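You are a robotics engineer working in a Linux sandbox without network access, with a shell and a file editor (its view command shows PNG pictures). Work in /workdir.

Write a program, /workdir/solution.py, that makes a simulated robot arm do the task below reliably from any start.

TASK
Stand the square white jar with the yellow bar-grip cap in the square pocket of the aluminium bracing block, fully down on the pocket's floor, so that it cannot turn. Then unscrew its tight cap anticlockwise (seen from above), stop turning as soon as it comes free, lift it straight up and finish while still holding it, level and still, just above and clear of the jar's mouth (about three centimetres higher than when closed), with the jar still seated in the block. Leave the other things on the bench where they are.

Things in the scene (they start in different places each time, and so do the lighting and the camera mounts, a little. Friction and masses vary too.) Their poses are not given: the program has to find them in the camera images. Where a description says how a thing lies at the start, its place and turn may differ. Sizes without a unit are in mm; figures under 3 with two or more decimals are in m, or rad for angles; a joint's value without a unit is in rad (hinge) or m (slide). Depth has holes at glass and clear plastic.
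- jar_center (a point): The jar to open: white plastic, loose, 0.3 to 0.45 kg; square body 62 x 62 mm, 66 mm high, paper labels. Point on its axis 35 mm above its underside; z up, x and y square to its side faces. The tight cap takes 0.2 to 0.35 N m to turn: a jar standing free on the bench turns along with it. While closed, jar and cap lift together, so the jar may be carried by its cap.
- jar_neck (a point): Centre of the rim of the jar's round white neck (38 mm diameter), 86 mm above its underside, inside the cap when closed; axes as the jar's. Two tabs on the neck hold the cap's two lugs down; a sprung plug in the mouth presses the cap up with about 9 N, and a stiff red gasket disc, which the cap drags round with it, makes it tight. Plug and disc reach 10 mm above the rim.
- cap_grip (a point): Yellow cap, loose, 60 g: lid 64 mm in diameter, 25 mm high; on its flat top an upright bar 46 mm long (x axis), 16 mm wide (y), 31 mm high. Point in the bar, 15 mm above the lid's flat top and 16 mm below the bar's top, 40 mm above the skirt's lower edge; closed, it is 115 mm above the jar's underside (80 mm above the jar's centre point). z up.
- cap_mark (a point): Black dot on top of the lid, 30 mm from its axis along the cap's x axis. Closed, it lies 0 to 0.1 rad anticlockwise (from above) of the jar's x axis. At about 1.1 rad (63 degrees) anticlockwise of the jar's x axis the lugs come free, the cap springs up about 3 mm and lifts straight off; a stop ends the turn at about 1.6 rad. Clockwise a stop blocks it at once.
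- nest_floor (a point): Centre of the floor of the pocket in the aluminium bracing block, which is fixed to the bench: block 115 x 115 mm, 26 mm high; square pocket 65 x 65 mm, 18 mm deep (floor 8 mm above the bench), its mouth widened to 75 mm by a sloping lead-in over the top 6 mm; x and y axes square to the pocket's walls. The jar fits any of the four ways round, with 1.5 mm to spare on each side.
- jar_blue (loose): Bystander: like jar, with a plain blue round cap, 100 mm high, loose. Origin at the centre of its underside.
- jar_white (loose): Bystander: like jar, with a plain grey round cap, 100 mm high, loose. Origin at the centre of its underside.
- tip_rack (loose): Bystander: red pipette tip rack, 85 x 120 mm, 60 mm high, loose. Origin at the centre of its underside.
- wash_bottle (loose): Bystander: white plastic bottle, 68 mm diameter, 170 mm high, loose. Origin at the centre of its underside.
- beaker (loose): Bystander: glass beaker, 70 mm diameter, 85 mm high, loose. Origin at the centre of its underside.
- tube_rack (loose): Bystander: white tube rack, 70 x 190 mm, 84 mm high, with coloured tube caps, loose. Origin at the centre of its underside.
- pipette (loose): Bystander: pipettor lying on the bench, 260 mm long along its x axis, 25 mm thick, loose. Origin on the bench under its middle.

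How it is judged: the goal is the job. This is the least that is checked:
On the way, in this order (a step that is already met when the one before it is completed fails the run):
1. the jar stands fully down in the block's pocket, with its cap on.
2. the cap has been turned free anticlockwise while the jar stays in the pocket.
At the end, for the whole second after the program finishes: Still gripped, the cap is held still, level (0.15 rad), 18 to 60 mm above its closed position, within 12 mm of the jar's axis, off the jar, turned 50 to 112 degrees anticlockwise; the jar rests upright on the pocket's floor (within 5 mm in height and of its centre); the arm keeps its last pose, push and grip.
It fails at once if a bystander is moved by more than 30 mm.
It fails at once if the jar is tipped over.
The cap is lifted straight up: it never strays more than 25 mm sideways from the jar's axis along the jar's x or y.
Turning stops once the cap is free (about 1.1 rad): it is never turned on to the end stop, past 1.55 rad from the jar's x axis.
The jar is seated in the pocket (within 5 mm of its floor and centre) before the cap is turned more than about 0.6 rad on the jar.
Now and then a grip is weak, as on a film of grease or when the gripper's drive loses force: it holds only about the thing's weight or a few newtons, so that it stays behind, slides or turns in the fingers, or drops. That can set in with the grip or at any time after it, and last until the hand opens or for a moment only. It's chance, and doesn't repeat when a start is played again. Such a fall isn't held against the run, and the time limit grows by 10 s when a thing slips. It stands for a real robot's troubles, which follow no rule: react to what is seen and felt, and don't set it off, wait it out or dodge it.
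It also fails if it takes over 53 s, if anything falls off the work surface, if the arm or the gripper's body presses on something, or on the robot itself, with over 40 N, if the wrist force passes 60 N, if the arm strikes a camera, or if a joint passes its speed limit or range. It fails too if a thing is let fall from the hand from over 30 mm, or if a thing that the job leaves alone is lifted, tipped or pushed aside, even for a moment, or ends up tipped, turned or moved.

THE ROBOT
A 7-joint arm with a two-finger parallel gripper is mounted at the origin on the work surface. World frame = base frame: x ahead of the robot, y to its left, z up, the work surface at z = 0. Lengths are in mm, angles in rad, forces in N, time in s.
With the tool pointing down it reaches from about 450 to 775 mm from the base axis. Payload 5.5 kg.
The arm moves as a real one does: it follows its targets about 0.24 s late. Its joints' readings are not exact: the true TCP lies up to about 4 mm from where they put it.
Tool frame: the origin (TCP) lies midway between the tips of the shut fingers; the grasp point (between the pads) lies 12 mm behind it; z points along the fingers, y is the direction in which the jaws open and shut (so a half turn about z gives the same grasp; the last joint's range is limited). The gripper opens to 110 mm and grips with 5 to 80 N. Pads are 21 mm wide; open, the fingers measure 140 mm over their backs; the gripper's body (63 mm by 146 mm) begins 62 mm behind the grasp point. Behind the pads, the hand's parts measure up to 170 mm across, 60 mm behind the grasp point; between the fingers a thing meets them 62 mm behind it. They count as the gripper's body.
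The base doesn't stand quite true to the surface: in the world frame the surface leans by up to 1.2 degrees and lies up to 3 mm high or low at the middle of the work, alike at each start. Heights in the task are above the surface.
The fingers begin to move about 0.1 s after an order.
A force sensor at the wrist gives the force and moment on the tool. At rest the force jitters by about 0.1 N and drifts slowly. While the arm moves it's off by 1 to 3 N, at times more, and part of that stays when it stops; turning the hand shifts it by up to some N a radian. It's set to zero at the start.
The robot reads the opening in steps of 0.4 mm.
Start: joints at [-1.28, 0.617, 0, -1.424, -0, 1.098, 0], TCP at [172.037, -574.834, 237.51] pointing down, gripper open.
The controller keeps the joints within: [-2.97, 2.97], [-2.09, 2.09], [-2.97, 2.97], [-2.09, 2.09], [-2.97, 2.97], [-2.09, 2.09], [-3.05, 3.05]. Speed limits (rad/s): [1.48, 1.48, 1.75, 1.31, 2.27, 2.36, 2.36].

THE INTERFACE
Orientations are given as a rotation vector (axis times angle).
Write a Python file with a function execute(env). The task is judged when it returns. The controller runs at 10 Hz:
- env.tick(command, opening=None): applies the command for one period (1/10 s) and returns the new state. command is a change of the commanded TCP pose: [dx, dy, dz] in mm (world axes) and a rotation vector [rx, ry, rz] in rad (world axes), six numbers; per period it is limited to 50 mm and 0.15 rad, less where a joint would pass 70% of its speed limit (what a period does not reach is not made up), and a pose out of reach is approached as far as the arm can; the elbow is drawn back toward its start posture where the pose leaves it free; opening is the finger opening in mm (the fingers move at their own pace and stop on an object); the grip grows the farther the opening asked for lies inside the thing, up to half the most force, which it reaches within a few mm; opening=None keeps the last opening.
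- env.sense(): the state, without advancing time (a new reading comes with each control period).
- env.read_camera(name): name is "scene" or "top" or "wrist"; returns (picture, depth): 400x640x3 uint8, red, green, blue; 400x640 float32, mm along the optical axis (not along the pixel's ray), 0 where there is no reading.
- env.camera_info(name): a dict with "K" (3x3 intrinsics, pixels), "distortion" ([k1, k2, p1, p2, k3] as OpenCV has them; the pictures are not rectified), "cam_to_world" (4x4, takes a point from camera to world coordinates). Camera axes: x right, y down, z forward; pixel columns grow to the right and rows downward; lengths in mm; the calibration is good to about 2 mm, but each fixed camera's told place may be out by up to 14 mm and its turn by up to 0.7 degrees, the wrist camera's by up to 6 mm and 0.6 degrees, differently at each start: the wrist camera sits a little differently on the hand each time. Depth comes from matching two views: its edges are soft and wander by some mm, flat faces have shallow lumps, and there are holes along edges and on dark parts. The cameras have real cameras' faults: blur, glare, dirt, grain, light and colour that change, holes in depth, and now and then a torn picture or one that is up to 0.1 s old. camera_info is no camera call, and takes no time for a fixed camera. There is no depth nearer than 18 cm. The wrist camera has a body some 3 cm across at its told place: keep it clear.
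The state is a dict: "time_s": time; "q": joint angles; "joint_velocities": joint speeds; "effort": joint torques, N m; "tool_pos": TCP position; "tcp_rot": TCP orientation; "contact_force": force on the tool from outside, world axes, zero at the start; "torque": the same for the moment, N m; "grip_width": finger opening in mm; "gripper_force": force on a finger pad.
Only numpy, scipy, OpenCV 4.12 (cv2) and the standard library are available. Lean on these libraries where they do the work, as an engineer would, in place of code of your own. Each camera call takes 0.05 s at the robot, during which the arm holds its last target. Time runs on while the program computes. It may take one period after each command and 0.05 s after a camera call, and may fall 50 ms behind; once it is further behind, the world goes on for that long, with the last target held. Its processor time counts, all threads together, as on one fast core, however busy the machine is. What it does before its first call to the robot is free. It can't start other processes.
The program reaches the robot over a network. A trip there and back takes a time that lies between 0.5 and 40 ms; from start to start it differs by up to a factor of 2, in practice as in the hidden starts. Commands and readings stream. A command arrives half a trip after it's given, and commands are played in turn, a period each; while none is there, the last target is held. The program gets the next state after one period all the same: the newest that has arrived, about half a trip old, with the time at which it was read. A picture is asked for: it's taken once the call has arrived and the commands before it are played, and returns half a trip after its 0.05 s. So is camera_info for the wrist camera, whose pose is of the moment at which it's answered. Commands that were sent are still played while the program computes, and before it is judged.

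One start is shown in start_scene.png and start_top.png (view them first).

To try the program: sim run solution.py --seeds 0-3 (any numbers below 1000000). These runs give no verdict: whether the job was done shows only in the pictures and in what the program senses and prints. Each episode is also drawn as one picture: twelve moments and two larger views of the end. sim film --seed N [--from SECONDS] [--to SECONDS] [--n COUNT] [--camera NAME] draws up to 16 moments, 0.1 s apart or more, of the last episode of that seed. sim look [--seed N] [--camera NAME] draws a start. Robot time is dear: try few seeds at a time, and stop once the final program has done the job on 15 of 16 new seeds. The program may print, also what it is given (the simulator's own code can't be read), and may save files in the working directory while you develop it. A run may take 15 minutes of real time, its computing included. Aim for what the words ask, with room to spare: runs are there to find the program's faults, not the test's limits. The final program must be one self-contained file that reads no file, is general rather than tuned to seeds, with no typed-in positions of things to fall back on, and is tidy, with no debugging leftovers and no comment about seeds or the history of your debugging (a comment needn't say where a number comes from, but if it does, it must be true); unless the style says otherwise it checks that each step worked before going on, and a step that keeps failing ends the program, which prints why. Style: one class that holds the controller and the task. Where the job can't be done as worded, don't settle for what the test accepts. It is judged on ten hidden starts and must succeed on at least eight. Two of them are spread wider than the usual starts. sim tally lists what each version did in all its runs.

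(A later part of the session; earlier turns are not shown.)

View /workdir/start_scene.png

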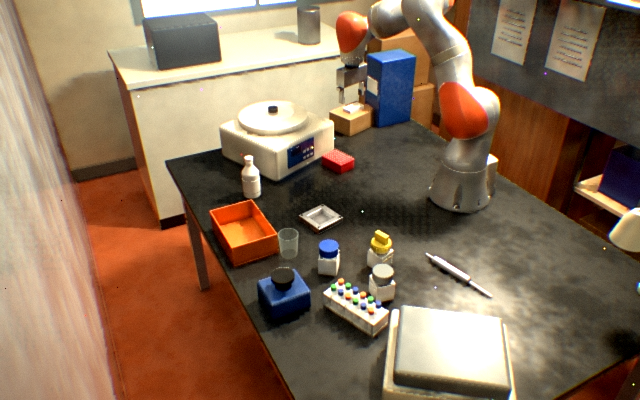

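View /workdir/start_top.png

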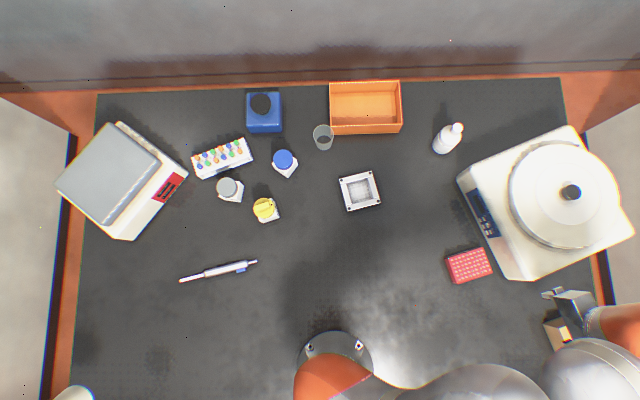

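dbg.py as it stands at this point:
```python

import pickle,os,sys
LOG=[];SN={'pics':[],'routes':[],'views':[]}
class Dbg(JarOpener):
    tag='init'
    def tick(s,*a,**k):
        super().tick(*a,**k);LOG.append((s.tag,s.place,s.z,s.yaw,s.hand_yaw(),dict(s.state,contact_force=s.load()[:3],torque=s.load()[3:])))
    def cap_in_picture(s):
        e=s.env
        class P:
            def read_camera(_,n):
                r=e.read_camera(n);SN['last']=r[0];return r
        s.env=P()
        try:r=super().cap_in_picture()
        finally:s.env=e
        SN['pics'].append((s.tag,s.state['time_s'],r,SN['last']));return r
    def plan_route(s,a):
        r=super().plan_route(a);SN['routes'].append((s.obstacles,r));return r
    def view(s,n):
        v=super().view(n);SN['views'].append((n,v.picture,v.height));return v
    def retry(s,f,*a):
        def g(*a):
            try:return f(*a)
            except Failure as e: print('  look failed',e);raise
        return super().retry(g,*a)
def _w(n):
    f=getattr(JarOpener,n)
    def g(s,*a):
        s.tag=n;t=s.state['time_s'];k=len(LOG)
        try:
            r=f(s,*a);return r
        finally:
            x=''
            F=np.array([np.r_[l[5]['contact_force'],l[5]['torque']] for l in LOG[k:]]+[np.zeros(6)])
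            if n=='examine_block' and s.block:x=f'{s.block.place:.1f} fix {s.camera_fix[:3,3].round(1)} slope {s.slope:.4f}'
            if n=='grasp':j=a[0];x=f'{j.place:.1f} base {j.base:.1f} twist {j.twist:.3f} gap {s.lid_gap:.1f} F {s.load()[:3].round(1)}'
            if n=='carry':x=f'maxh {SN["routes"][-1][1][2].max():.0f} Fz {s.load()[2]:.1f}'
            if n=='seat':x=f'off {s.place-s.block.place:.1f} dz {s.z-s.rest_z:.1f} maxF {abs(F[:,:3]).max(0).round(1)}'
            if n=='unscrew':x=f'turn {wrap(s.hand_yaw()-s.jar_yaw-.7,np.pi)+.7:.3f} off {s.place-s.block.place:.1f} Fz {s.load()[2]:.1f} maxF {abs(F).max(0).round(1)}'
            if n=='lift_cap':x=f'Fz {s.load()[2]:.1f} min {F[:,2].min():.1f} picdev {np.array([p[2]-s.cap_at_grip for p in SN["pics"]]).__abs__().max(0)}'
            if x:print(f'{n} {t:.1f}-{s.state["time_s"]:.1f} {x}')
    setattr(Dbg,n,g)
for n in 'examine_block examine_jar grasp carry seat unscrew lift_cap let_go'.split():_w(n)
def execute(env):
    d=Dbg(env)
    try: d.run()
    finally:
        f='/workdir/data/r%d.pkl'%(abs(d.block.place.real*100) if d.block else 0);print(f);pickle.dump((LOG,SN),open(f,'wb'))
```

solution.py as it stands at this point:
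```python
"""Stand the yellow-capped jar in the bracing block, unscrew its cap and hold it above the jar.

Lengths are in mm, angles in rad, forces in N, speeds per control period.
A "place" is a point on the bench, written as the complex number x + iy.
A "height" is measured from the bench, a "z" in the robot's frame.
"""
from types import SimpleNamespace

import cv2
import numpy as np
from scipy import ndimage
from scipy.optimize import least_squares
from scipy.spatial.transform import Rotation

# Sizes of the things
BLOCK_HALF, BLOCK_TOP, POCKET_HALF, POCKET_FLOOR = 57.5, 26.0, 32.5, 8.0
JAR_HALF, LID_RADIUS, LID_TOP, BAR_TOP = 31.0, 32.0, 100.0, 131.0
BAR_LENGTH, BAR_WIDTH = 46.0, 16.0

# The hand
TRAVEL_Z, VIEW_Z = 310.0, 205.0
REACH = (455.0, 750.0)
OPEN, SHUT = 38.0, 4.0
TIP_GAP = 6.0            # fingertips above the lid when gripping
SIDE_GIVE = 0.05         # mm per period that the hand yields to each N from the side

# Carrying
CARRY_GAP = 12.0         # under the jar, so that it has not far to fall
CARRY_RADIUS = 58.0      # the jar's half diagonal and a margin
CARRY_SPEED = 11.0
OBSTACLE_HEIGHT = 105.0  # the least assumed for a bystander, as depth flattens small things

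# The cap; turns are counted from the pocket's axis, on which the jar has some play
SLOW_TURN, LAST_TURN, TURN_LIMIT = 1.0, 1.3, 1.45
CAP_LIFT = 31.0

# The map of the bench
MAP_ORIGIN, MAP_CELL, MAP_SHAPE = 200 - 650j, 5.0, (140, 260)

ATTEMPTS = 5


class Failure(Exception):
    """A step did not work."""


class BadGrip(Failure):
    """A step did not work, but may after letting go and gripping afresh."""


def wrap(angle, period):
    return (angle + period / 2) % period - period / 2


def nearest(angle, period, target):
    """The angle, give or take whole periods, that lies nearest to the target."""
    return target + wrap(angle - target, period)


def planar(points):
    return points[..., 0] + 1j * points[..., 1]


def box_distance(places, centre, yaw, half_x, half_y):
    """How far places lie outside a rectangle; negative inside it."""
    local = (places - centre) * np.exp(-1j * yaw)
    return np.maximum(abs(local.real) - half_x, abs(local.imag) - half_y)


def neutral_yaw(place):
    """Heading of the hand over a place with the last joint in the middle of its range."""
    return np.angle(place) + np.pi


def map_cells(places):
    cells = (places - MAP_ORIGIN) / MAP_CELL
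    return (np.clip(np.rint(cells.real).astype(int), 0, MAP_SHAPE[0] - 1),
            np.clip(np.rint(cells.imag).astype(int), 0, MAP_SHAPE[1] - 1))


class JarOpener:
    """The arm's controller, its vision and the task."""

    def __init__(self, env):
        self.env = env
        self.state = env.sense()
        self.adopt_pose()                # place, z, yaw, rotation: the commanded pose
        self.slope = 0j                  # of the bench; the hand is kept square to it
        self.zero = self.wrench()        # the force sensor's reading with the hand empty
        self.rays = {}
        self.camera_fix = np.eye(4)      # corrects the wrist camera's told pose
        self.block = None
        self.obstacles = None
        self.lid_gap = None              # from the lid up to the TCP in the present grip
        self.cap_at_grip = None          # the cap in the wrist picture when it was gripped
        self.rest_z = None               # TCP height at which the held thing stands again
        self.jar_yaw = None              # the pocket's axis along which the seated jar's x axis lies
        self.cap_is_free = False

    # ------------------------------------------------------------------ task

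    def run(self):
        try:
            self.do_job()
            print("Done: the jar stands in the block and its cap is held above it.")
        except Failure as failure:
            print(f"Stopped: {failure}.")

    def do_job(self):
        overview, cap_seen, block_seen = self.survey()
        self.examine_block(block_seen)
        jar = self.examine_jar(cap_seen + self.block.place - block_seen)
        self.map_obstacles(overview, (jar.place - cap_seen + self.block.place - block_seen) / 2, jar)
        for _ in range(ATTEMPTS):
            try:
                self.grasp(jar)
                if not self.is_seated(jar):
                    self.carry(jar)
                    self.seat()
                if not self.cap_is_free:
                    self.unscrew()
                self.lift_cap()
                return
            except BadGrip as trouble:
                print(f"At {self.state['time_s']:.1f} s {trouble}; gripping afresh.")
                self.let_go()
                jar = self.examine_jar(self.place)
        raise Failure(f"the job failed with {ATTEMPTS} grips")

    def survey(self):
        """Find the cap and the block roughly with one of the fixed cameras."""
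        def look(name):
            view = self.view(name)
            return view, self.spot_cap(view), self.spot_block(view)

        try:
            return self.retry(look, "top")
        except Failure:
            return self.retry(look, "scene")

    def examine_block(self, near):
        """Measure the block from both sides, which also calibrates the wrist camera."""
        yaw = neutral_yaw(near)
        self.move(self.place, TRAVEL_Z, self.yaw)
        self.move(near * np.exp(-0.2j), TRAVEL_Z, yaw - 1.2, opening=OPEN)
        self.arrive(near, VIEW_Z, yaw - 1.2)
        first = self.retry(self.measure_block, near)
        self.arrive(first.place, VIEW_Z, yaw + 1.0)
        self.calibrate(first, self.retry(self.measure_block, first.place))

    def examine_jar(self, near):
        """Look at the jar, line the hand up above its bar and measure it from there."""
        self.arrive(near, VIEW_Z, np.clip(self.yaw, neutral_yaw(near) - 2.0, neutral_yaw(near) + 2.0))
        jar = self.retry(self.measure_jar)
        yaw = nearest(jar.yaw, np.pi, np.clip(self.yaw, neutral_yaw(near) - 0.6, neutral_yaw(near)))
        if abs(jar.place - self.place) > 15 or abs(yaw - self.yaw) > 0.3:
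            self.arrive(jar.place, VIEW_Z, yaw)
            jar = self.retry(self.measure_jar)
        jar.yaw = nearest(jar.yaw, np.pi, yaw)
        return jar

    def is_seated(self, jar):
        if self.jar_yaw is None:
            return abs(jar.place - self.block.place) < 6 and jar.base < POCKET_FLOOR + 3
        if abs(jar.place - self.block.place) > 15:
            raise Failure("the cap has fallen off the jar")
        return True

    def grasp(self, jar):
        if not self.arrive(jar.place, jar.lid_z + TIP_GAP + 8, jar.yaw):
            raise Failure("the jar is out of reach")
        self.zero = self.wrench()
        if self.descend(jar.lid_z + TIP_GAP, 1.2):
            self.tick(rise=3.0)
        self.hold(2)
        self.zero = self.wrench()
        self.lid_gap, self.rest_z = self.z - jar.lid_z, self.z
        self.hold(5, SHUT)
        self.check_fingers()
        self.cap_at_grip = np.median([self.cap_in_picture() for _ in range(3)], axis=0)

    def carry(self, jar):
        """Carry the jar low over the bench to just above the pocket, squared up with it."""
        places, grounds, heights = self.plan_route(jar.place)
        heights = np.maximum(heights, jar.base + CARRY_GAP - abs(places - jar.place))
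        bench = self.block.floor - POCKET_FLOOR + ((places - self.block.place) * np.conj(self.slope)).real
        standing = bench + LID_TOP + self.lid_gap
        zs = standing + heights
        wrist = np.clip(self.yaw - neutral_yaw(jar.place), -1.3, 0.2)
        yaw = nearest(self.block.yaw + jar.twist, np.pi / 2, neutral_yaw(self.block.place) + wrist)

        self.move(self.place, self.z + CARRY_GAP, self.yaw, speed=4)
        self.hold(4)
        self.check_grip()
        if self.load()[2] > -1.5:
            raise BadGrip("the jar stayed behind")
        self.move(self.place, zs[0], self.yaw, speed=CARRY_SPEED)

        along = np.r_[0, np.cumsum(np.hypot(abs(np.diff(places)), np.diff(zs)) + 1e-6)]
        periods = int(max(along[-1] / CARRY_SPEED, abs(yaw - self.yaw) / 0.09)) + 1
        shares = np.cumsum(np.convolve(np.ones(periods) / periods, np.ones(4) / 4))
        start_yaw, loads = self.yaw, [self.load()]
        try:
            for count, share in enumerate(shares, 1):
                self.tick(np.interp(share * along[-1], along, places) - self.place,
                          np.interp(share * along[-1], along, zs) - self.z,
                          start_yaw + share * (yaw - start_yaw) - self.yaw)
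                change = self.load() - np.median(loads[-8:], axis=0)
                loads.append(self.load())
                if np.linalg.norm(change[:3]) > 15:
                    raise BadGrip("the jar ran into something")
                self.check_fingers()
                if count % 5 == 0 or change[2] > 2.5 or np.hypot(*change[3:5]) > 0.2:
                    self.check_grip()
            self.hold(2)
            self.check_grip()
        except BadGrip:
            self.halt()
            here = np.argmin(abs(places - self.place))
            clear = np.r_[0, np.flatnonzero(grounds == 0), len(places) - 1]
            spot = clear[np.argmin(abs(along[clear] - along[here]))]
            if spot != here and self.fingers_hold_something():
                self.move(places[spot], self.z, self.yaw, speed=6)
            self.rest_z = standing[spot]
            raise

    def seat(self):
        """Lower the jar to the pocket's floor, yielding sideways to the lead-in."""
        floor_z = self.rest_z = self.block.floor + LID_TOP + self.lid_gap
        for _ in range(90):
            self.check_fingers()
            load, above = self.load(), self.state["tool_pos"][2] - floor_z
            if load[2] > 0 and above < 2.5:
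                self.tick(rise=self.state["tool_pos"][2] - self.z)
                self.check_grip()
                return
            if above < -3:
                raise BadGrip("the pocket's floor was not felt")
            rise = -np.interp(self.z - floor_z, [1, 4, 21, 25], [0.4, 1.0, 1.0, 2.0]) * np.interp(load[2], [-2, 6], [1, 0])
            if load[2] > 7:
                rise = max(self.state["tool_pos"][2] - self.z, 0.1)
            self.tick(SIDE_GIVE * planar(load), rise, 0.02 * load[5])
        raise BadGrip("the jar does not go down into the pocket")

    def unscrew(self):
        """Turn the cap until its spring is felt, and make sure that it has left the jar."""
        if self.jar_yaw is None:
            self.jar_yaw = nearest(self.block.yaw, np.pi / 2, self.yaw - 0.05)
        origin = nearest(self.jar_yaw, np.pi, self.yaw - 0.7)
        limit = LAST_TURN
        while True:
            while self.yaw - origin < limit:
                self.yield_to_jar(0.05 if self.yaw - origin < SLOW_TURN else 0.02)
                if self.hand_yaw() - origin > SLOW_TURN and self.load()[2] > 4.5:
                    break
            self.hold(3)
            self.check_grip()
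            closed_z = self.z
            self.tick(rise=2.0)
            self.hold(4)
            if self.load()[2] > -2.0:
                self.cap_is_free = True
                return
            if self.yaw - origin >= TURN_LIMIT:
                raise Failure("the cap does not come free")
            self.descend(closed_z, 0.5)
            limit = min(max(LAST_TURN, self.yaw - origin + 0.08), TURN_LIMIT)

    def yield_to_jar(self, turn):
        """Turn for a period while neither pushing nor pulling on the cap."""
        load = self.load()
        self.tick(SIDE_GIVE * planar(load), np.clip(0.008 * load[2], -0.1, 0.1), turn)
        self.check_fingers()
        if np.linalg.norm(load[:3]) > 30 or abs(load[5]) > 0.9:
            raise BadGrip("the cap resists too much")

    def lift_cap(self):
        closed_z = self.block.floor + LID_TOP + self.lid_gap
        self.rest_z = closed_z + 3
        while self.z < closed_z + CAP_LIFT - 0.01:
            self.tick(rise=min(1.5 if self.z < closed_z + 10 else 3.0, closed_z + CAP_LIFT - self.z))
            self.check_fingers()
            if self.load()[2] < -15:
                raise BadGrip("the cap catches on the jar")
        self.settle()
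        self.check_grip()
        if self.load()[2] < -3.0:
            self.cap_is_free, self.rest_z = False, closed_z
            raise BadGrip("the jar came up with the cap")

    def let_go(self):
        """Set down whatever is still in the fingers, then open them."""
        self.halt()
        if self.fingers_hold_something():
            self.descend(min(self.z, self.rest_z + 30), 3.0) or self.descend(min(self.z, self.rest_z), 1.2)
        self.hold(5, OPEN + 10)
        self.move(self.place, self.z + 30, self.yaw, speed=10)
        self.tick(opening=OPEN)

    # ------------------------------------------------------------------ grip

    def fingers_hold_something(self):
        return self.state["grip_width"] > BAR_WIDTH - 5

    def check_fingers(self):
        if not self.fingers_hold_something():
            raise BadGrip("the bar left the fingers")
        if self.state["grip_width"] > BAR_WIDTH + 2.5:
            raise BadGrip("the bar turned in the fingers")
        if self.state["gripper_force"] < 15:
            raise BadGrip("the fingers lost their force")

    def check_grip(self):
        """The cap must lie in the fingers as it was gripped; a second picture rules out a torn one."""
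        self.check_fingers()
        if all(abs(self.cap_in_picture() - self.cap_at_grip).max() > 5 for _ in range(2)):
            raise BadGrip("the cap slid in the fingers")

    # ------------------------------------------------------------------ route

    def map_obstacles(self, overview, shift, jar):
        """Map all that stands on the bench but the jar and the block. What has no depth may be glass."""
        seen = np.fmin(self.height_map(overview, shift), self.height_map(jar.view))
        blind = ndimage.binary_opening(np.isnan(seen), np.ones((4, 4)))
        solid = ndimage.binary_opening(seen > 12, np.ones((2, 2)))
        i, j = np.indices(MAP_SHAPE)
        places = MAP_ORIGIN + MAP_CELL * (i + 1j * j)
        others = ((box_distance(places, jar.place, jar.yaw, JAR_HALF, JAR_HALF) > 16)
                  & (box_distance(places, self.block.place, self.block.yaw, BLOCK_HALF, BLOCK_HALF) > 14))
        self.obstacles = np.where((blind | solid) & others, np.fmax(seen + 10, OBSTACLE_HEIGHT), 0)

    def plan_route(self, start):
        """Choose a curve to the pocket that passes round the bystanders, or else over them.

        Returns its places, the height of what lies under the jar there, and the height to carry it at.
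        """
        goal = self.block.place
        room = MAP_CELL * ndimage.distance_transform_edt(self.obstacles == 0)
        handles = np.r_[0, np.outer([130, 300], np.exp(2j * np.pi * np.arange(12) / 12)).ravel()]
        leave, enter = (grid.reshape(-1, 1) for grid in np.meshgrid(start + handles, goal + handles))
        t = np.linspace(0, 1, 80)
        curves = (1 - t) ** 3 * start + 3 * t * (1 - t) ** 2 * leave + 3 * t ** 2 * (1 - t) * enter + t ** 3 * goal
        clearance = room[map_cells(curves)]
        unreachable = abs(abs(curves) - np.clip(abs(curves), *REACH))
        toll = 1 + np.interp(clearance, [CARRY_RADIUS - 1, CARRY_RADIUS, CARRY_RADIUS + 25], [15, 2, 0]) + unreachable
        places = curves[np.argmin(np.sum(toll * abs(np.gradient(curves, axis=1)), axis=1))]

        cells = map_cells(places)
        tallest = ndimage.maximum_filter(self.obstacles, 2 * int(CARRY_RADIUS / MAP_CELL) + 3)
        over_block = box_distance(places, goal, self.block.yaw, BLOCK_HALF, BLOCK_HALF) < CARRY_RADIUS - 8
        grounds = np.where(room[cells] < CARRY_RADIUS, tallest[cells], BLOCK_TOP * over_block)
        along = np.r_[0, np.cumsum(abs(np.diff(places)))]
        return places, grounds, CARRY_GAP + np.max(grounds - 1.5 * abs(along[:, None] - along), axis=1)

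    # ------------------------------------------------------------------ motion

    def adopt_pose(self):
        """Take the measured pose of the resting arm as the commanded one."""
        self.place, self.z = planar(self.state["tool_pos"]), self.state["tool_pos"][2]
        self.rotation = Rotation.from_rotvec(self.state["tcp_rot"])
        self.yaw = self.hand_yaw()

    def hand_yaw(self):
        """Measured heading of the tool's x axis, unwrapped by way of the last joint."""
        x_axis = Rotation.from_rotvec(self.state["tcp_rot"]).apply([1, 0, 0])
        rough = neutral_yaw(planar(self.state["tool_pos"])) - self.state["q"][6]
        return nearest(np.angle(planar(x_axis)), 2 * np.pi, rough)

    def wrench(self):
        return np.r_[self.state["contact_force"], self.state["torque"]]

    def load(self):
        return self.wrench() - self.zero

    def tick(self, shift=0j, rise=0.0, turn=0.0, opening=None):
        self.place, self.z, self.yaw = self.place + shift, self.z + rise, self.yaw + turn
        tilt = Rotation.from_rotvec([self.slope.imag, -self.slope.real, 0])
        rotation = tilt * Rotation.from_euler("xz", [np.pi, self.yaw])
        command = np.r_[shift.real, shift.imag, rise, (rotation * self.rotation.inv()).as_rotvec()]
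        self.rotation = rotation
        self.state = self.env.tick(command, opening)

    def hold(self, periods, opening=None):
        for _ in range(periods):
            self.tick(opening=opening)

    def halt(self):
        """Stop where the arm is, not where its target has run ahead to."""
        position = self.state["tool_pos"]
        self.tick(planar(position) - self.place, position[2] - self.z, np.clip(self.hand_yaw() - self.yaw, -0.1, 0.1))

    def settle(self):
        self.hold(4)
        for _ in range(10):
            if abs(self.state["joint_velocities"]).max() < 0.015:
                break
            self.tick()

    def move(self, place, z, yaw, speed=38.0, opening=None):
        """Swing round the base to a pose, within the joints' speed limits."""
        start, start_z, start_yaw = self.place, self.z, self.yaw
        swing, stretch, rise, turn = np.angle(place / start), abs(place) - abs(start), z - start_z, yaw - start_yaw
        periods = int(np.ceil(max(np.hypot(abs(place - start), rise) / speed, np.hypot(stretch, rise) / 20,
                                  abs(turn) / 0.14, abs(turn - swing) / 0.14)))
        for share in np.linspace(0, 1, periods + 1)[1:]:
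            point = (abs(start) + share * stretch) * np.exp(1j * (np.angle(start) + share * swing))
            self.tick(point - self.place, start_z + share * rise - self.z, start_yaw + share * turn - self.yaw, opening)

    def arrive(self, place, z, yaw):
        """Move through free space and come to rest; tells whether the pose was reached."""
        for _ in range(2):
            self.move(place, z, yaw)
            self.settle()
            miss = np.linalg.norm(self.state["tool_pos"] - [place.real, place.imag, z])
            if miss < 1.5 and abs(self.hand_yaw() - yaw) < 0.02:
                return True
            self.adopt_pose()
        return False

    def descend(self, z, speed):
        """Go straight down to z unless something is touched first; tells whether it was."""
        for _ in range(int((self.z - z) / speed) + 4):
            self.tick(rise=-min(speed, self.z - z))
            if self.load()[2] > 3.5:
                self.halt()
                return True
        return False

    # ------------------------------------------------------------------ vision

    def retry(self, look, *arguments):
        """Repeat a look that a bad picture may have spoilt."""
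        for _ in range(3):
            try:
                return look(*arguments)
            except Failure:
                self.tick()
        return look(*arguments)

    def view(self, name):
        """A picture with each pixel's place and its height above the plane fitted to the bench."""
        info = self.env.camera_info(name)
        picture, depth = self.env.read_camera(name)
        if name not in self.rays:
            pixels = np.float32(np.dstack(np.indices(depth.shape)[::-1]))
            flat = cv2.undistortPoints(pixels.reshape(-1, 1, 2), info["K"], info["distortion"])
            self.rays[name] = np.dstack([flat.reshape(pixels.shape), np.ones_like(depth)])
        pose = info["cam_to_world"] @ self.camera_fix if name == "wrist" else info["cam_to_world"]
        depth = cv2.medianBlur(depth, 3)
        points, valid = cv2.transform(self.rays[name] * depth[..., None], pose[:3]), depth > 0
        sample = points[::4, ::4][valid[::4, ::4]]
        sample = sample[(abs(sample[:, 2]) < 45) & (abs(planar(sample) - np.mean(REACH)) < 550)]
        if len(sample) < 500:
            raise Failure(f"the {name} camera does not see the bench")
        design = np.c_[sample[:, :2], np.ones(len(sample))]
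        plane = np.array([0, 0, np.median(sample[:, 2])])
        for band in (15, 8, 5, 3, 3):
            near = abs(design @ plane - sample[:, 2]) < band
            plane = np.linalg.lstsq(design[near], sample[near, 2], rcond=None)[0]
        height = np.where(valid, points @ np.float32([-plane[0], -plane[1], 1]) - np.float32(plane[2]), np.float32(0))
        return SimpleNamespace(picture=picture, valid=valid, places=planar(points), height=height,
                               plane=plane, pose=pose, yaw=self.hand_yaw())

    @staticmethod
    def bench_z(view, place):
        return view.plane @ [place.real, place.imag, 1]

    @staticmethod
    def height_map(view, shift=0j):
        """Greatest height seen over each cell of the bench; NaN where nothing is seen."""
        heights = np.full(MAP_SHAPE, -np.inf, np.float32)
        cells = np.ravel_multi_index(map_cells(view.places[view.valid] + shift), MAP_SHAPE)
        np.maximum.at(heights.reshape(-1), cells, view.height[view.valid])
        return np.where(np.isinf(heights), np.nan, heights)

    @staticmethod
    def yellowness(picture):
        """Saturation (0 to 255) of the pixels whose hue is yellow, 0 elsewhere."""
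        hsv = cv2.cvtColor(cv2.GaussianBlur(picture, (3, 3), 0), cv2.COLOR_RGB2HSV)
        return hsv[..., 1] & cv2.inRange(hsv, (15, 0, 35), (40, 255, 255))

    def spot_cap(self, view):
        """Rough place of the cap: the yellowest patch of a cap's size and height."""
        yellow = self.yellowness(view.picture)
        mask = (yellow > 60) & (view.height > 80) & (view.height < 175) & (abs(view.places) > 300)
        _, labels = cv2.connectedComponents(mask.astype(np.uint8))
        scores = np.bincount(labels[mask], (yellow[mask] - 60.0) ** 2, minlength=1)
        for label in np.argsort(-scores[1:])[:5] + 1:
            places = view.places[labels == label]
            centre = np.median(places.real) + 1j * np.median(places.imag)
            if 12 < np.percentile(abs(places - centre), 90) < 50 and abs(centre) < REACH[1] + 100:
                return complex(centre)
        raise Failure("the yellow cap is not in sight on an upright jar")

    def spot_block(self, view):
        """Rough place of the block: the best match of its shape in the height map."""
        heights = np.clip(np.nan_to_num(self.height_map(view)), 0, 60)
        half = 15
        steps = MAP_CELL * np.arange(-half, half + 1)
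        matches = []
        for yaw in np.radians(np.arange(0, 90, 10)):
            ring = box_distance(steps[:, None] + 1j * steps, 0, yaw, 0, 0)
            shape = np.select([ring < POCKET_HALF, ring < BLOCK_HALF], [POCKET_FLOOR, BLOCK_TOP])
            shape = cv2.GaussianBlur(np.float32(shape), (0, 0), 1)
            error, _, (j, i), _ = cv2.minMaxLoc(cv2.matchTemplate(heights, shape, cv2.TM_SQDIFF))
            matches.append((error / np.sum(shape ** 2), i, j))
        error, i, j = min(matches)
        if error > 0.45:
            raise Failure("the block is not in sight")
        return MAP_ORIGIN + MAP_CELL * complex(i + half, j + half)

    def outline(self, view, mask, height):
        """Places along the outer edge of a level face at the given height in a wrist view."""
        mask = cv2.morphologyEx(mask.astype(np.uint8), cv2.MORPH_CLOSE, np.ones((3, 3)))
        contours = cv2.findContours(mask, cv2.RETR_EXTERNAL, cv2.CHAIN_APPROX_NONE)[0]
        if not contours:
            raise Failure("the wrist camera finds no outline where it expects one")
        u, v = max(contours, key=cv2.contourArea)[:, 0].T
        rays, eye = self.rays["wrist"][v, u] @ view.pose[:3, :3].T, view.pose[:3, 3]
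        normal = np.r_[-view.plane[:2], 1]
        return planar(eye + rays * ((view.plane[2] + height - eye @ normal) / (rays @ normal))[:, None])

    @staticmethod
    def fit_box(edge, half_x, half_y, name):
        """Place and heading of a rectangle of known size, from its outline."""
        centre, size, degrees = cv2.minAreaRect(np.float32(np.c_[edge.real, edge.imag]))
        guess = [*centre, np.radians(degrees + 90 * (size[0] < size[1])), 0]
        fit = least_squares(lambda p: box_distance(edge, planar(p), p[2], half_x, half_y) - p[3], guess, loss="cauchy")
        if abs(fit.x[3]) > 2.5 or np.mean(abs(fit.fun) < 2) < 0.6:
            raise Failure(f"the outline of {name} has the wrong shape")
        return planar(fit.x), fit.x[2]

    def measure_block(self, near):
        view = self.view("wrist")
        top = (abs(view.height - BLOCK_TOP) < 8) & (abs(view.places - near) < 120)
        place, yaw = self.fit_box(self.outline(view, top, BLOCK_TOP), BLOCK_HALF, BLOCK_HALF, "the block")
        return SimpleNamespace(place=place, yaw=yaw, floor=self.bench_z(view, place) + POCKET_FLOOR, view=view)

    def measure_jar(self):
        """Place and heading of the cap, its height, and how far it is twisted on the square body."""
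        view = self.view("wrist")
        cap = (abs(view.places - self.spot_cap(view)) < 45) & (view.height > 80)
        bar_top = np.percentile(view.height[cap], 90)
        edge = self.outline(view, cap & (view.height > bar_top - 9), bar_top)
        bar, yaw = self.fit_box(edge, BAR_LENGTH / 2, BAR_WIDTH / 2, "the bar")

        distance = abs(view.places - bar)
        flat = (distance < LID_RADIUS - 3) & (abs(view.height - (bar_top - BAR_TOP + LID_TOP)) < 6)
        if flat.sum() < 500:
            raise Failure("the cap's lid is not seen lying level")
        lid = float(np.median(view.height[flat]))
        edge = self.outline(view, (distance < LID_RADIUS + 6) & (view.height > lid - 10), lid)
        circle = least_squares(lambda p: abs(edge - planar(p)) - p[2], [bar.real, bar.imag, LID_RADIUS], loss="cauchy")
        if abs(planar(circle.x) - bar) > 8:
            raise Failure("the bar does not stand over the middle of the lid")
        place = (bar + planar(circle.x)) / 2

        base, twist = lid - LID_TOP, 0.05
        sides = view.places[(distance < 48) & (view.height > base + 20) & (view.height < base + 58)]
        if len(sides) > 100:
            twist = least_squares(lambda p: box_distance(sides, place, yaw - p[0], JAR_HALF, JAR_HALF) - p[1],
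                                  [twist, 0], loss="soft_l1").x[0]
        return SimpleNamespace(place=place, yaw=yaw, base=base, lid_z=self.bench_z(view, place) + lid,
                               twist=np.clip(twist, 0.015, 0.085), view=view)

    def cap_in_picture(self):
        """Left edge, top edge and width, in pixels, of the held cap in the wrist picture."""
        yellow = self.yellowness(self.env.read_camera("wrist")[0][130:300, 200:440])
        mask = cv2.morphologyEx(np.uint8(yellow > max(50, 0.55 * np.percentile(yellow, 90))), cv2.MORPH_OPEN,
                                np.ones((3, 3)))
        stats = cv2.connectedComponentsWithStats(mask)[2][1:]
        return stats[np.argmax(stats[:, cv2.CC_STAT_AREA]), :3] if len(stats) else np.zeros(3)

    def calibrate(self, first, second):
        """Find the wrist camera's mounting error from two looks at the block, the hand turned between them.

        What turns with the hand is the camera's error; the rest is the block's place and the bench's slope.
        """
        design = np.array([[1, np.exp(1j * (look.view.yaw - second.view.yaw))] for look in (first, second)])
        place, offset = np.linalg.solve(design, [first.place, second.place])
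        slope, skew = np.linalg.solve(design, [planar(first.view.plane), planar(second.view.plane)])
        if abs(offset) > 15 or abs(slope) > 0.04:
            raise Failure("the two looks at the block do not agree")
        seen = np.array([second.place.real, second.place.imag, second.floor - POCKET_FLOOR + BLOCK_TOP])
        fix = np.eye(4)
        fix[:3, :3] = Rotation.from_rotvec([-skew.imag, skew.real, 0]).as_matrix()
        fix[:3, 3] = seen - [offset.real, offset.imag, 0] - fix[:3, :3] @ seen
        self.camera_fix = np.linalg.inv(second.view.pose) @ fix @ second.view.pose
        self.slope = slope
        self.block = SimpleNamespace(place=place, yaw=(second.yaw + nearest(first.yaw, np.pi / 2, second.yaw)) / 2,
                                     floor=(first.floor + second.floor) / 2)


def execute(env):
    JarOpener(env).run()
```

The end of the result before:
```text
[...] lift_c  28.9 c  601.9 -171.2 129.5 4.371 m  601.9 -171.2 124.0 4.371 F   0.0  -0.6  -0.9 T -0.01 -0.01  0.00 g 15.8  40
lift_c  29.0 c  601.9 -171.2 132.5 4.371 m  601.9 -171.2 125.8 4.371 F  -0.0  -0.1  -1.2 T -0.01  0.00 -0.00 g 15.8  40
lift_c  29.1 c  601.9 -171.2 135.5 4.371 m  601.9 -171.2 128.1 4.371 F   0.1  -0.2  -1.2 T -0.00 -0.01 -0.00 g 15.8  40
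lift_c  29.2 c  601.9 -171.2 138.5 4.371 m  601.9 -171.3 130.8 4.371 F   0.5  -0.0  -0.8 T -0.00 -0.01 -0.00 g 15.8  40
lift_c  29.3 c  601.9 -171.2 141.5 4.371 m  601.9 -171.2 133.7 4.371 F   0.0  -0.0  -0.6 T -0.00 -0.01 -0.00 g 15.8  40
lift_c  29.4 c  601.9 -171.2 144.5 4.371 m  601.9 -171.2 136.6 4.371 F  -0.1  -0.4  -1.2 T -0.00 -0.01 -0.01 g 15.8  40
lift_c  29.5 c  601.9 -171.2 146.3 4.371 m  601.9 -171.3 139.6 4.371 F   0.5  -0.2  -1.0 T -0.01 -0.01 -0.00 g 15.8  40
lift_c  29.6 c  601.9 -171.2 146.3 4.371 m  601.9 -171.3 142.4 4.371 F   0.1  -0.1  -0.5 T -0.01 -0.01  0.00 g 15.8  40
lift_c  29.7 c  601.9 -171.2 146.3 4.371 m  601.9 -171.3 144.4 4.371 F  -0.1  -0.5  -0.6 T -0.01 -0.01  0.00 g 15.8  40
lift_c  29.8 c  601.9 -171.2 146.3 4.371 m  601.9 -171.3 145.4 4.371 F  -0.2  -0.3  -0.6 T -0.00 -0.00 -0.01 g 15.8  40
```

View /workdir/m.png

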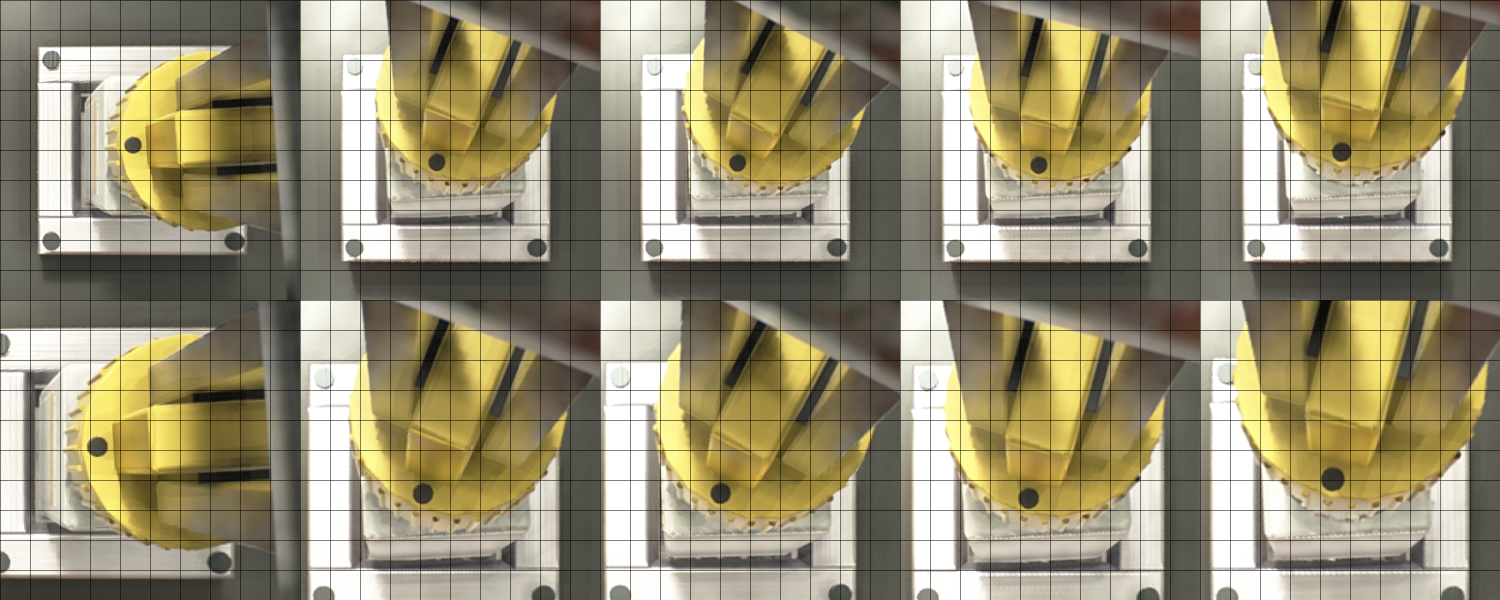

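```bash
cd /workdir; cat > ed.py <<'E'
import re
s=open('solution.py').read()
def rep(a,b):
    global s
    assert s.count(a)==1,(s.count(a),a);s=s.replace(a,b)
def between(a,b,new):
    global s
    i=s.index(a);j=s.index(b,i);s=s[:i]+new+s[j:]
rep("from scipy.optimize import least_squares\n","from scipy.optimize import least_squares\nfrom scipy.sparse import csgraph, csr_matrix\n")
rep("REACH = (455.0, 750.0)","REACH = (435.0, 750.0)")
rep("SLOW_TURN, LAST_TURN, TURN_LIMIT = 1.0, 1.3, 1.45","SLOW_TURN, FREE_TURN, LAST_TURN, TURN_LIMIT = 1.0, 1.12, 1.3, 1.45")
rep("CAP_LIFT = 31.0\n","CAP_LIFT = 31.0\nJAR_PULL = -2.6          # a pull between the weights of the cap and of the closed jar\n")
rep("# The map of the bench\n","""# The part of the wrist picture that shows the near edge of the held cap, and how far round it to search
CAP_ROWS, CAP_COLUMNS, CAP_SEARCH = (150, 240), (240, 420), (20, 4)

# The map of the bench
""")
rep("""        self.cap_at_grip = None          # the cap in the wrist picture when it was gripped
""","""        self.held_cap = None             # how the gripped cap should look in the wrist picture
        self.lay_by = None               # place and TCP height for standing the jar on the bench near the block
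""")
rep("        self.cap_is_free = False\n\n    # ---","\n    # ---")
rep("""                if not self.cap_is_free:
                    self.unscrew()
""","""                self.unscrew(sprung=self.jar_yaw is not None and jar.base > POCKET_FLOOR + 2.8)
""")
between("        self.hold(2)\n        self.zero","    def carry(","""        self.tick()
        self.zero = self.wrench()
        self.lid_gap, self.rest_z = self.z - jar.lid_z, self.z
        self.hold(5, SHUT)
        self.check_fingers()
        self.note_cap()

""")
rep("""        self.move(self.place, self.z + CARRY_GAP, self.yaw, speed=4)
        self.hold(4)
""","""        clear = np.r_[0, np.flatnonzero(grounds == 0)]
        if jar.base < 4:
            self.lay_by = places[clear[-1]], standing[clear[-1]]

        self.move(self.place, self.z + CARRY_GAP, self.yaw, speed=4)
        self.hold(3)
""")
rep("neutral_yaw(self.block.place) + wrist)\n\n","neutral_yaw(self.block.place) + wrist)\n")
rep("if self.load()[2] > -1.5:","if self.load()[2] > -2.0:")
between("            self.hold(2)\n            self.check_grip()\n        except","    # ------------------------------------------------------------------ grip",'''            self.hold(2)
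            self.check_grip()
        except BadGrip:
            self.halt()
            if self.fingers_hold_something():
                here, spots = np.argmin(abs(places - self.place)), np.r_[clear, len(places) - 1]
                spot = spots[np.argmin(abs(places[spots] - places[here]))]
                into_pocket = spot == len(places) - 1
                self.move(places[spot], self.z, yaw if into_pocket else self.yaw, speed=7)
                self.settle()
                self.rest_z = standing[spot] + POCKET_FLOOR * into_pocket
            raise

    def seat(self):
        self.rest_z = self.block.floor + LID_TOP + self.lid_gap
        above = self.set_down()
        self.check_grip()
        if above > 10 and self.lay_by:
            place, self.rest_z = self.lay_by
            self.move(self.place, self.z + 20, self.yaw, speed=5)
            self.hold(3)
            self.arrive(place, self.z, self.yaw, speed=CARRY_SPEED)
            raise BadGrip("the jar caught on the pocket's rim")
        if abs(above) > 2.5:
            raise BadGrip("the jar did not come to rest at the height of the pocket's floor")
        self.note_cap()

    def set_down(self):
        """Lower the held thing until it stands, yielding to whatever guides it; returns how far above rest_z."""
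        track = []
        while self.fingers_hold_something() and len(track) < 120:
            load, z = self.load(), self.state["tool_pos"][2]
            track.append(z)
            stalled = len(track) > 12 and track[-12] - z < 0.5
            if (load[2] > 0.5 and z < self.rest_z + 2.5) or stalled or z < self.rest_z - 3:
                break
            speed = np.interp(self.z - self.rest_z, [1, 4, 21, 25, 45, 60], [0.4, 1.1, 1.1, 2.0, 2.0, 8.0])
            rise = max(z - self.z, 0.1) if load[2] > 7 else speed * np.interp(load[2], [-2, 6], [-1, 0])
            self.tick(SIDE_GIVE * planar(load), rise, 0.02 * load[5])
        self.tick(rise=self.state["tool_pos"][2] - self.z)
        return self.z - self.rest_z

    def unscrew(self, sprung):
        """Turn the cap until its spring is felt, unless it has sprung up already, and ease it off the jar."""
        if self.jar_yaw is None:
            self.jar_yaw = nearest(self.block.yaw, np.pi / 2, self.yaw - 0.05)
        origin = nearest(self.jar_yaw, np.pi, self.yaw - 0.7)
        if sprung and self.ease_off():
            return
        for least, most in ((FREE_TURN, LAST_TURN), (LAST_TURN, TURN_LIMIT)):
            while self.yaw - origin < most and not (self.hand_yaw() - origin > least and self.load()[2] > 4.5):
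                load = self.load()
                if np.linalg.norm(load[:3]) > 30 or abs(load[5]) > 0.9:
                    raise BadGrip("the cap resists too much")
                self.tick(SIDE_GIVE * planar(load), np.clip(0.008 * load[2], -0.1, 0.1),
                          0.05 if self.yaw - origin < SLOW_TURN else 0.02)
                self.check_fingers()
            self.hold(2)
            self.check_grip()
            self.note_cap()
            if self.ease_off():
                return
        raise Failure("the cap does not come free")

    def ease_off(self):
        """Raise the cap off the gasket; if the jar hangs on, lower it again and return False.

        The gasket grips the cap while it is wound up, so the hand gives way to that torque when it feels a pull.
        """
        start_z, start_yaw, hanging = self.z, self.yaw, 0
        while hanging < 5:
            self.check_fingers()
            load = self.load()
            if load[2] > JAR_PULL:
                if self.state["tool_pos"][2] > start_z + 7:
                    return True
                self.tick(SIDE_GIVE * planar(load), 0.8)
            elif load[5] < -0.1 and self.yaw > start_yaw - 0.08:
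                self.tick(turn=-0.015)
            else:
                hanging += 1
                self.tick()
        self.descend(start_z, 0.5)
        return False

    def lift_cap(self):
        closed_z = self.block.floor + LID_TOP + self.lid_gap
        self.rest_z = closed_z + 4
        for z in np.linspace(self.z, closed_z + CAP_LIFT, 9)[1:]:
            self.tick(rise=z - self.z)
            self.check_fingers()
            if self.load()[2] < -10:
                raise BadGrip("the cap caught on the jar")
        self.settle()
        if self.load()[2] < JAR_PULL:
            self.rest_z = closed_z
            raise BadGrip("the jar came up with the cap")
        self.check_grip()

    def let_go(self):
        """Set down whatever is still in the fingers, open them and draw back."""
        if self.z > self.rest_z + 2:
            self.set_down()
        else:
            self.halt()
        self.hold(5, OPEN + 10)
        self.move(self.place, self.z + 30, self.yaw, speed=10, opening=OPEN + 10)
        self.tick(opening=OPEN)

''')
between("    def check_grip(","    # ------------------------------------------------------------------ route",'''    def note_cap(self):
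        """Remember how the gripped cap lies in the wrist picture."""
        pictures = [self.env.read_camera("wrist")[0] for _ in range(3)]
        window = np.s_[slice(*CAP_ROWS), slice(*CAP_COLUMNS)]
        picture = np.uint8(np.median([picture[window] for picture in pictures], axis=0))
        yellow = self.yellowness(picture)
        mask = np.uint8(yellow > max(30, np.percentile(yellow, 90) / 2))
        for operation, size in ((cv2.MORPH_OPEN, 5), (cv2.MORPH_CLOSE, 21), (cv2.MORPH_ERODE, 3)):
            mask = cv2.morphologyEx(mask, operation, np.ones((size, size)))
        if mask.sum() < 1000:
            raise BadGrip("the cap is not seen between the fingers")
        self.held_cap = self.texture(picture), mask

    def cap_has_moved(self):
        """Whether the cap has left its noted place in the picture; a pixel is about 1.7 mm of sliding."""
        (top, bottom), (left, right), (rows, columns) = CAP_ROWS, CAP_COLUMNS, CAP_SEARCH
        picture = self.env.read_camera("wrist")[0][top - rows:bottom + rows, left - columns:right + columns]
        pattern, mask = self.held_cap
        scores = cv2.matchTemplate(self.texture(picture), pattern, cv2.TM_CCOEFF_NORMED, mask=mask)
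        _, score, _, (_, row) = cv2.minMaxLoc(np.nan_to_num(scores, posinf=0, neginf=0))
        return score < 0.2 or abs(row - rows) > 3

    def check_grip(self):
        """The cap must lie in the fingers as it was gripped; a second picture rules out a torn one."""
        self.check_fingers()
        if self.cap_has_moved() and self.cap_has_moved():
            raise BadGrip("the cap slid in the fingers")

''')
between("        blind = ndimage","    # ------------------------------------------------------------------ motion",'''        places = map_places(*np.indices(MAP_SHAPE))
        others = ((box_distance(places, jar.place, jar.yaw, JAR_HALF, JAR_HALF) > 16)
                  & (box_distance(places, self.block.place, self.block.yaw, BLOCK_HALF, BLOCK_HALF) > 14))
        blind = ndimage.binary_dilation(ndimage.binary_opening(np.isnan(seen) & others, np.ones((4, 4))), iterations=3)
        solid = ndimage.binary_opening((seen > 12) & others, np.ones((2, 2)))
        self.obstacles = np.where(blind | solid, np.fmax(seen + 10, OBSTACLE_HEIGHT), 0)

    def plan_route(self, start):
        """Find a way to the pocket that passes round the bystanders, or else over them.

        Returns its places, the height of what lies under the jar there, and the height to carry it at.
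        """
        goal = self.block.place
        room = MAP_CELL * ndimage.distance_transform_edt(self.obstacles == 0)
        grid = map_places(*np.indices(MAP_SHAPE))
        toll = (np.interp(room, CARRY_RADIUS + np.array([0, 3, 25]), [25, 4, 1])
                + abs(abs(grid) - np.clip(abs(grid), *REACH))).ravel()
        nodes = np.arange(grid.size).reshape(MAP_SHAPE)
        grid = grid.ravel()
        tails = np.tile(nodes[1:-1, 1:-1].ravel(), 4)
        heads = tails + np.repeat([1, MAP_SHAPE[1] - 1, MAP_SHAPE[1], MAP_SHAPE[1] + 1], len(tails) // 4)
        costs = abs(grid[heads] - grid[tails]) * (toll[heads] + toll[tails])
        _, onward = csgraph.dijkstra(csr_matrix((costs, (tails, heads)), (grid.size, grid.size)), directed=False,
                                     indices=nodes[map_cells(goal)], return_predecessors=True)
        path = [nodes[map_cells(start)]]
        while onward[path[-1]] >= 0:
            path.append(onward[path[-1]])
        places = ndimage.gaussian_filter1d(np.r_[[start] * 12, grid[path[1:-1]], [goal] * 12], 3, mode="nearest")
        places[0], places[-1] = start, goal

        cells = map_cells(places)
        tallest = ndimage.maximum_filter(self.obstacles, 2 * int(CARRY_RADIUS / MAP_CELL) + 3)
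        over_block = box_distance(places, goal, self.block.yaw, BLOCK_HALF, BLOCK_HALF) < CARRY_RADIUS - 6
        grounds = np.where(room[cells] < CARRY_RADIUS, tallest[cells], BLOCK_TOP * over_block)
        along = np.r_[0, np.cumsum(abs(np.diff(places)))]
        return places, grounds, CARRY_GAP + np.max(grounds - 1.5 * abs(along[:, None] - along), axis=1)

''')
rep("def map_cells(places):","def map_places(i, j):\n    return MAP_ORIGIN + MAP_CELL * (i + 1j * j)\n\n\ndef map_cells(places):")
rep("return MAP_ORIGIN + MAP_CELL * complex(i + half, j + half)","return map_places(i + half, j + half)")
between("    def settle(","    def move(",'''    def settle(self):
        self.hold(3)
        for _ in range(10):
            position, yaw = self.state["tool_pos"], self.hand_yaw()
            self.tick()
            if np.linalg.norm(self.state["tool_pos"] - position) < 0.3 and abs(self.hand_yaw() - yaw) < 0.003:
                break

''')
rep("def move(self, place, z, yaw, speed=38.0,","def move(self, place, z, yaw, speed=TRAVEL_SPEED,")
rep("def arrive(self, place, z, yaw):","def arrive(self, place, z, yaw, speed=TRAVEL_SPEED):")
rep("            self.move(place, z, yaw)\n","            self.move(place, z, yaw, speed)\n")
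rep("TRAVEL_Z, VIEW_Z = 310.0, 205.0\n","TRAVEL_Z, VIEW_Z = 310.0, 205.0\nTRAVEL_SPEED = 38.0\n")
between("    def cap_in_picture(","    def calibrate(","")
rep("    def spot_cap(",'''    @staticmethod
    def texture(picture):
        """Fine detail of a picture, with shading and glare taken out."""
        brightness = np.log(np.float32(picture[..., :2]).mean(axis=2) + 15)
        return cv2.GaussianBlur(brightness, (0, 0), 1) - cv2.GaussianBlur(brightness, (0, 0), 3)

    def spot_cap(''')
open('solution.py','w').write(s)

s=open('dbg.py').read()
between("    def cap_in_picture","    def plan_route",'''    def cap_has_moved(s):
        e=s.env
        class P:
            def read_camera(_,n):
                r=e.read_camera(n);SN['last']=r[0];return r
        s.env=P();mm=cv2.minMaxLoc;got=[]
        def spy(x):r=mm(x);got.append(r);return r
        cv2.minMaxLoc=spy
        try:r=super().cap_has_moved()
        finally:s.env=e;cv2.minMaxLoc=mm
        SN['pics'].append((s.tag,s.state['time_s'],(got[0][3][1]-20,int(got[0][1]*100)),SN['last']));return r
''')
rep('''picdev {np.array([p[2]-s.cap_at_grip for p in SN["pics"]]).__abs__().max(0)}''','''shift {max(abs(p[2][0]) for p in SN["pics"])} minscore {min(p[2][1] for p in SN["pics"])} last {SN["pics"][-1][2]}''')
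rep("    def g(s,*a):\n        s.tag=n","    def g(s,*a,**kw):\n        s.tag=n")
rep("r=f(s,*a);","r=f(s,*a,**kw);")
rep("maxF {abs(F).max(0).round(1)}'","maxF {abs(F).max(0).round(1)} minFz {F[:,2].min():.1f} maxturn {max(wrap(l[4]-s.jar_yaw-.7,np.pi)+.7 for l in LOG[k:]):.3f}'")
open('dbg.py','w').write(s)
E
python3 ed.py; cat solution.py dbg.py > run.py; sim run run.py --seeds 6-9
```

```text
seed 6: ran (31.6 s)
  peaks (forces smoothed over 0.04 s; joint_speed as a share of its limit): {'wrist_N': 8.36, 'joint_speed': 0.54}
  printed:
    examine_block 0.0-5.6 534.5-139.3j fix [-3.1  1.6  0.2] slope 0.0089+0.0074j
    grasp 9.5-12.4 445.8+351.4j base 0.7 twist 0.015 gap 6.0 F [0.2 0.2 0.9]
    carry 12.4-21.0 maxh 120 Fz -4.2
    seat 21.0-24.0 off -0.5+0.8j dz 0.6 maxF [1.5 1.  8.1]
    unscrew 24.0-28.9 turn 1.158 off -0.7+0.6j Fz -1.1 maxF [3.1 1.7 7.2 0.5 0.7 0.4] minFz -2.8 maxturn 1.173
    lift_cap 28.9-30.2 Fz -0.5 min -1.3 shift 1 minscore 34 last (0, 88)
    Done: the jar stands in the block and its cap is held above it.
    /workdir/data/r53449.pkl
seed 7: ran (34.63 s)
  peaks (forces smoothed over 0.04 s; joint_speed as a share of its limit): {'wrist_N': 8.58, 'joint_speed': 0.54}
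  printed:
    examine_block 0.0-5.5 548.8-187.6j fix [1.  2.1 0.1] slope 0.0092+0.0075j
    grasp 10.0-12.9 382.6+349.6j base 0.8 twist 0.059 gap 6.0 F [-0.  -0.1  1.5]
    carry 12.9-23.7 maxh 38 Fz -4.9
    seat 23.7-26.7 off -0.4-0.9j dz 0.9 maxF [2.5 3.6 8.2]
    unscrew 26.7-31.9 turn 1.149 off -1.2-1.0j Fz -0.6 maxF [1.8 4.8 6.3 1.1 0.4 0.4] minFz -4.5 maxturn 1.193
    lift_cap 31.9-33.2 Fz -0.7 min -1.1 shift 0 minscore 35 last (0, 94)
    Done: the jar stands in the block and its cap is held above it.
    /workdir/data/r54883.pkl
seed 8: ran (25.91 s)
  peaks (forces smoothed over 0.04 s; joint_speed as a share of its limit): {'wrist_N': 8.56, 'joint_speed': 0.54}
  printed:
    examine_block 0.0-5.6 538.0-134.4j fix [ 1.8  0.4 -0.1] slope 0.0089+0.0075j
    grasp 8.3-11.2 479.3+65.6j base 0.4 twist 0.015 gap 6.0 F [-0.  -0.7  1.8]
    carry 11.2-15.3 maxh 38 Fz -4.9
    seat 15.3-18.2 off 0.1+0.0j dz 0.5 maxF [3.  0.9 7.8]
    unscrew 18.2-23.2 turn 1.146 off -1.3+0.4j Fz -0.8 maxF [2.5 1.5 6.7 0.2 0.4 0.4] minFz -3.5 maxturn 1.175
    lift_cap 23.2-24.5 Fz -0.8 min -1.2 shift 0 minscore 57 last (0, 94)
    Done: the jar stands in the block and its cap is held above it.
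    /workdir/data/r53800.pkl
seed 9: ran (31.72 s)
  peaks (forces smoothed over 0.04 s; joint_speed as a share of its limit): {'wrist_N': 8.54, 'joint_speed': 0.55}
  printed:
    examine_block 0.0-5.7 552.6-88.4j fix [-2.7  1.   0.6] slope 0.0087+0.0078j
    grasp 8.7-11.6 644.0+127.0j base -0.1 twist 0.061 gap 6.0 F [0.2 0.1 0. ]
    At 11.6 s the fingers lost their force; gripping afresh.
    grasp 13.7-16.6 643.6+127.3j base -0.1 twist 0.068 gap 6.0 F [ 0.2 -0.   0.8]
    carry 16.6-21.0 maxh 38 Fz -5.3
    seat 21.0-24.2 off 0.4+0.1j dz -0.3 maxF [2.2 0.6 8.1]
    unscrew 24.2-29.0 turn 1.190 off -0.7+1.1j Fz -0.9 maxF [2.5 2.2 6.9 0.4 0.6 0.4] minFz -2.5 maxturn 1.190
    lift_cap 29.0-30.3 Fz -0.8 min -1.3 shift 1 minscore 23 last (0, 91)
    Done: the jar stands in the block and its cap is held above it.
    /workdir/data/r55258.pkl
seed 6 drawn, picture: /workdir/pics/film_12_6.png
seed 7 drawn, picture: /workdir/pics/film_12_7.png
seed 8 drawn, picture: /workdir/pics/film_12_8.png
seed 9 drawn, picture: /workdir/pics/film_12_9.png
4 run
```

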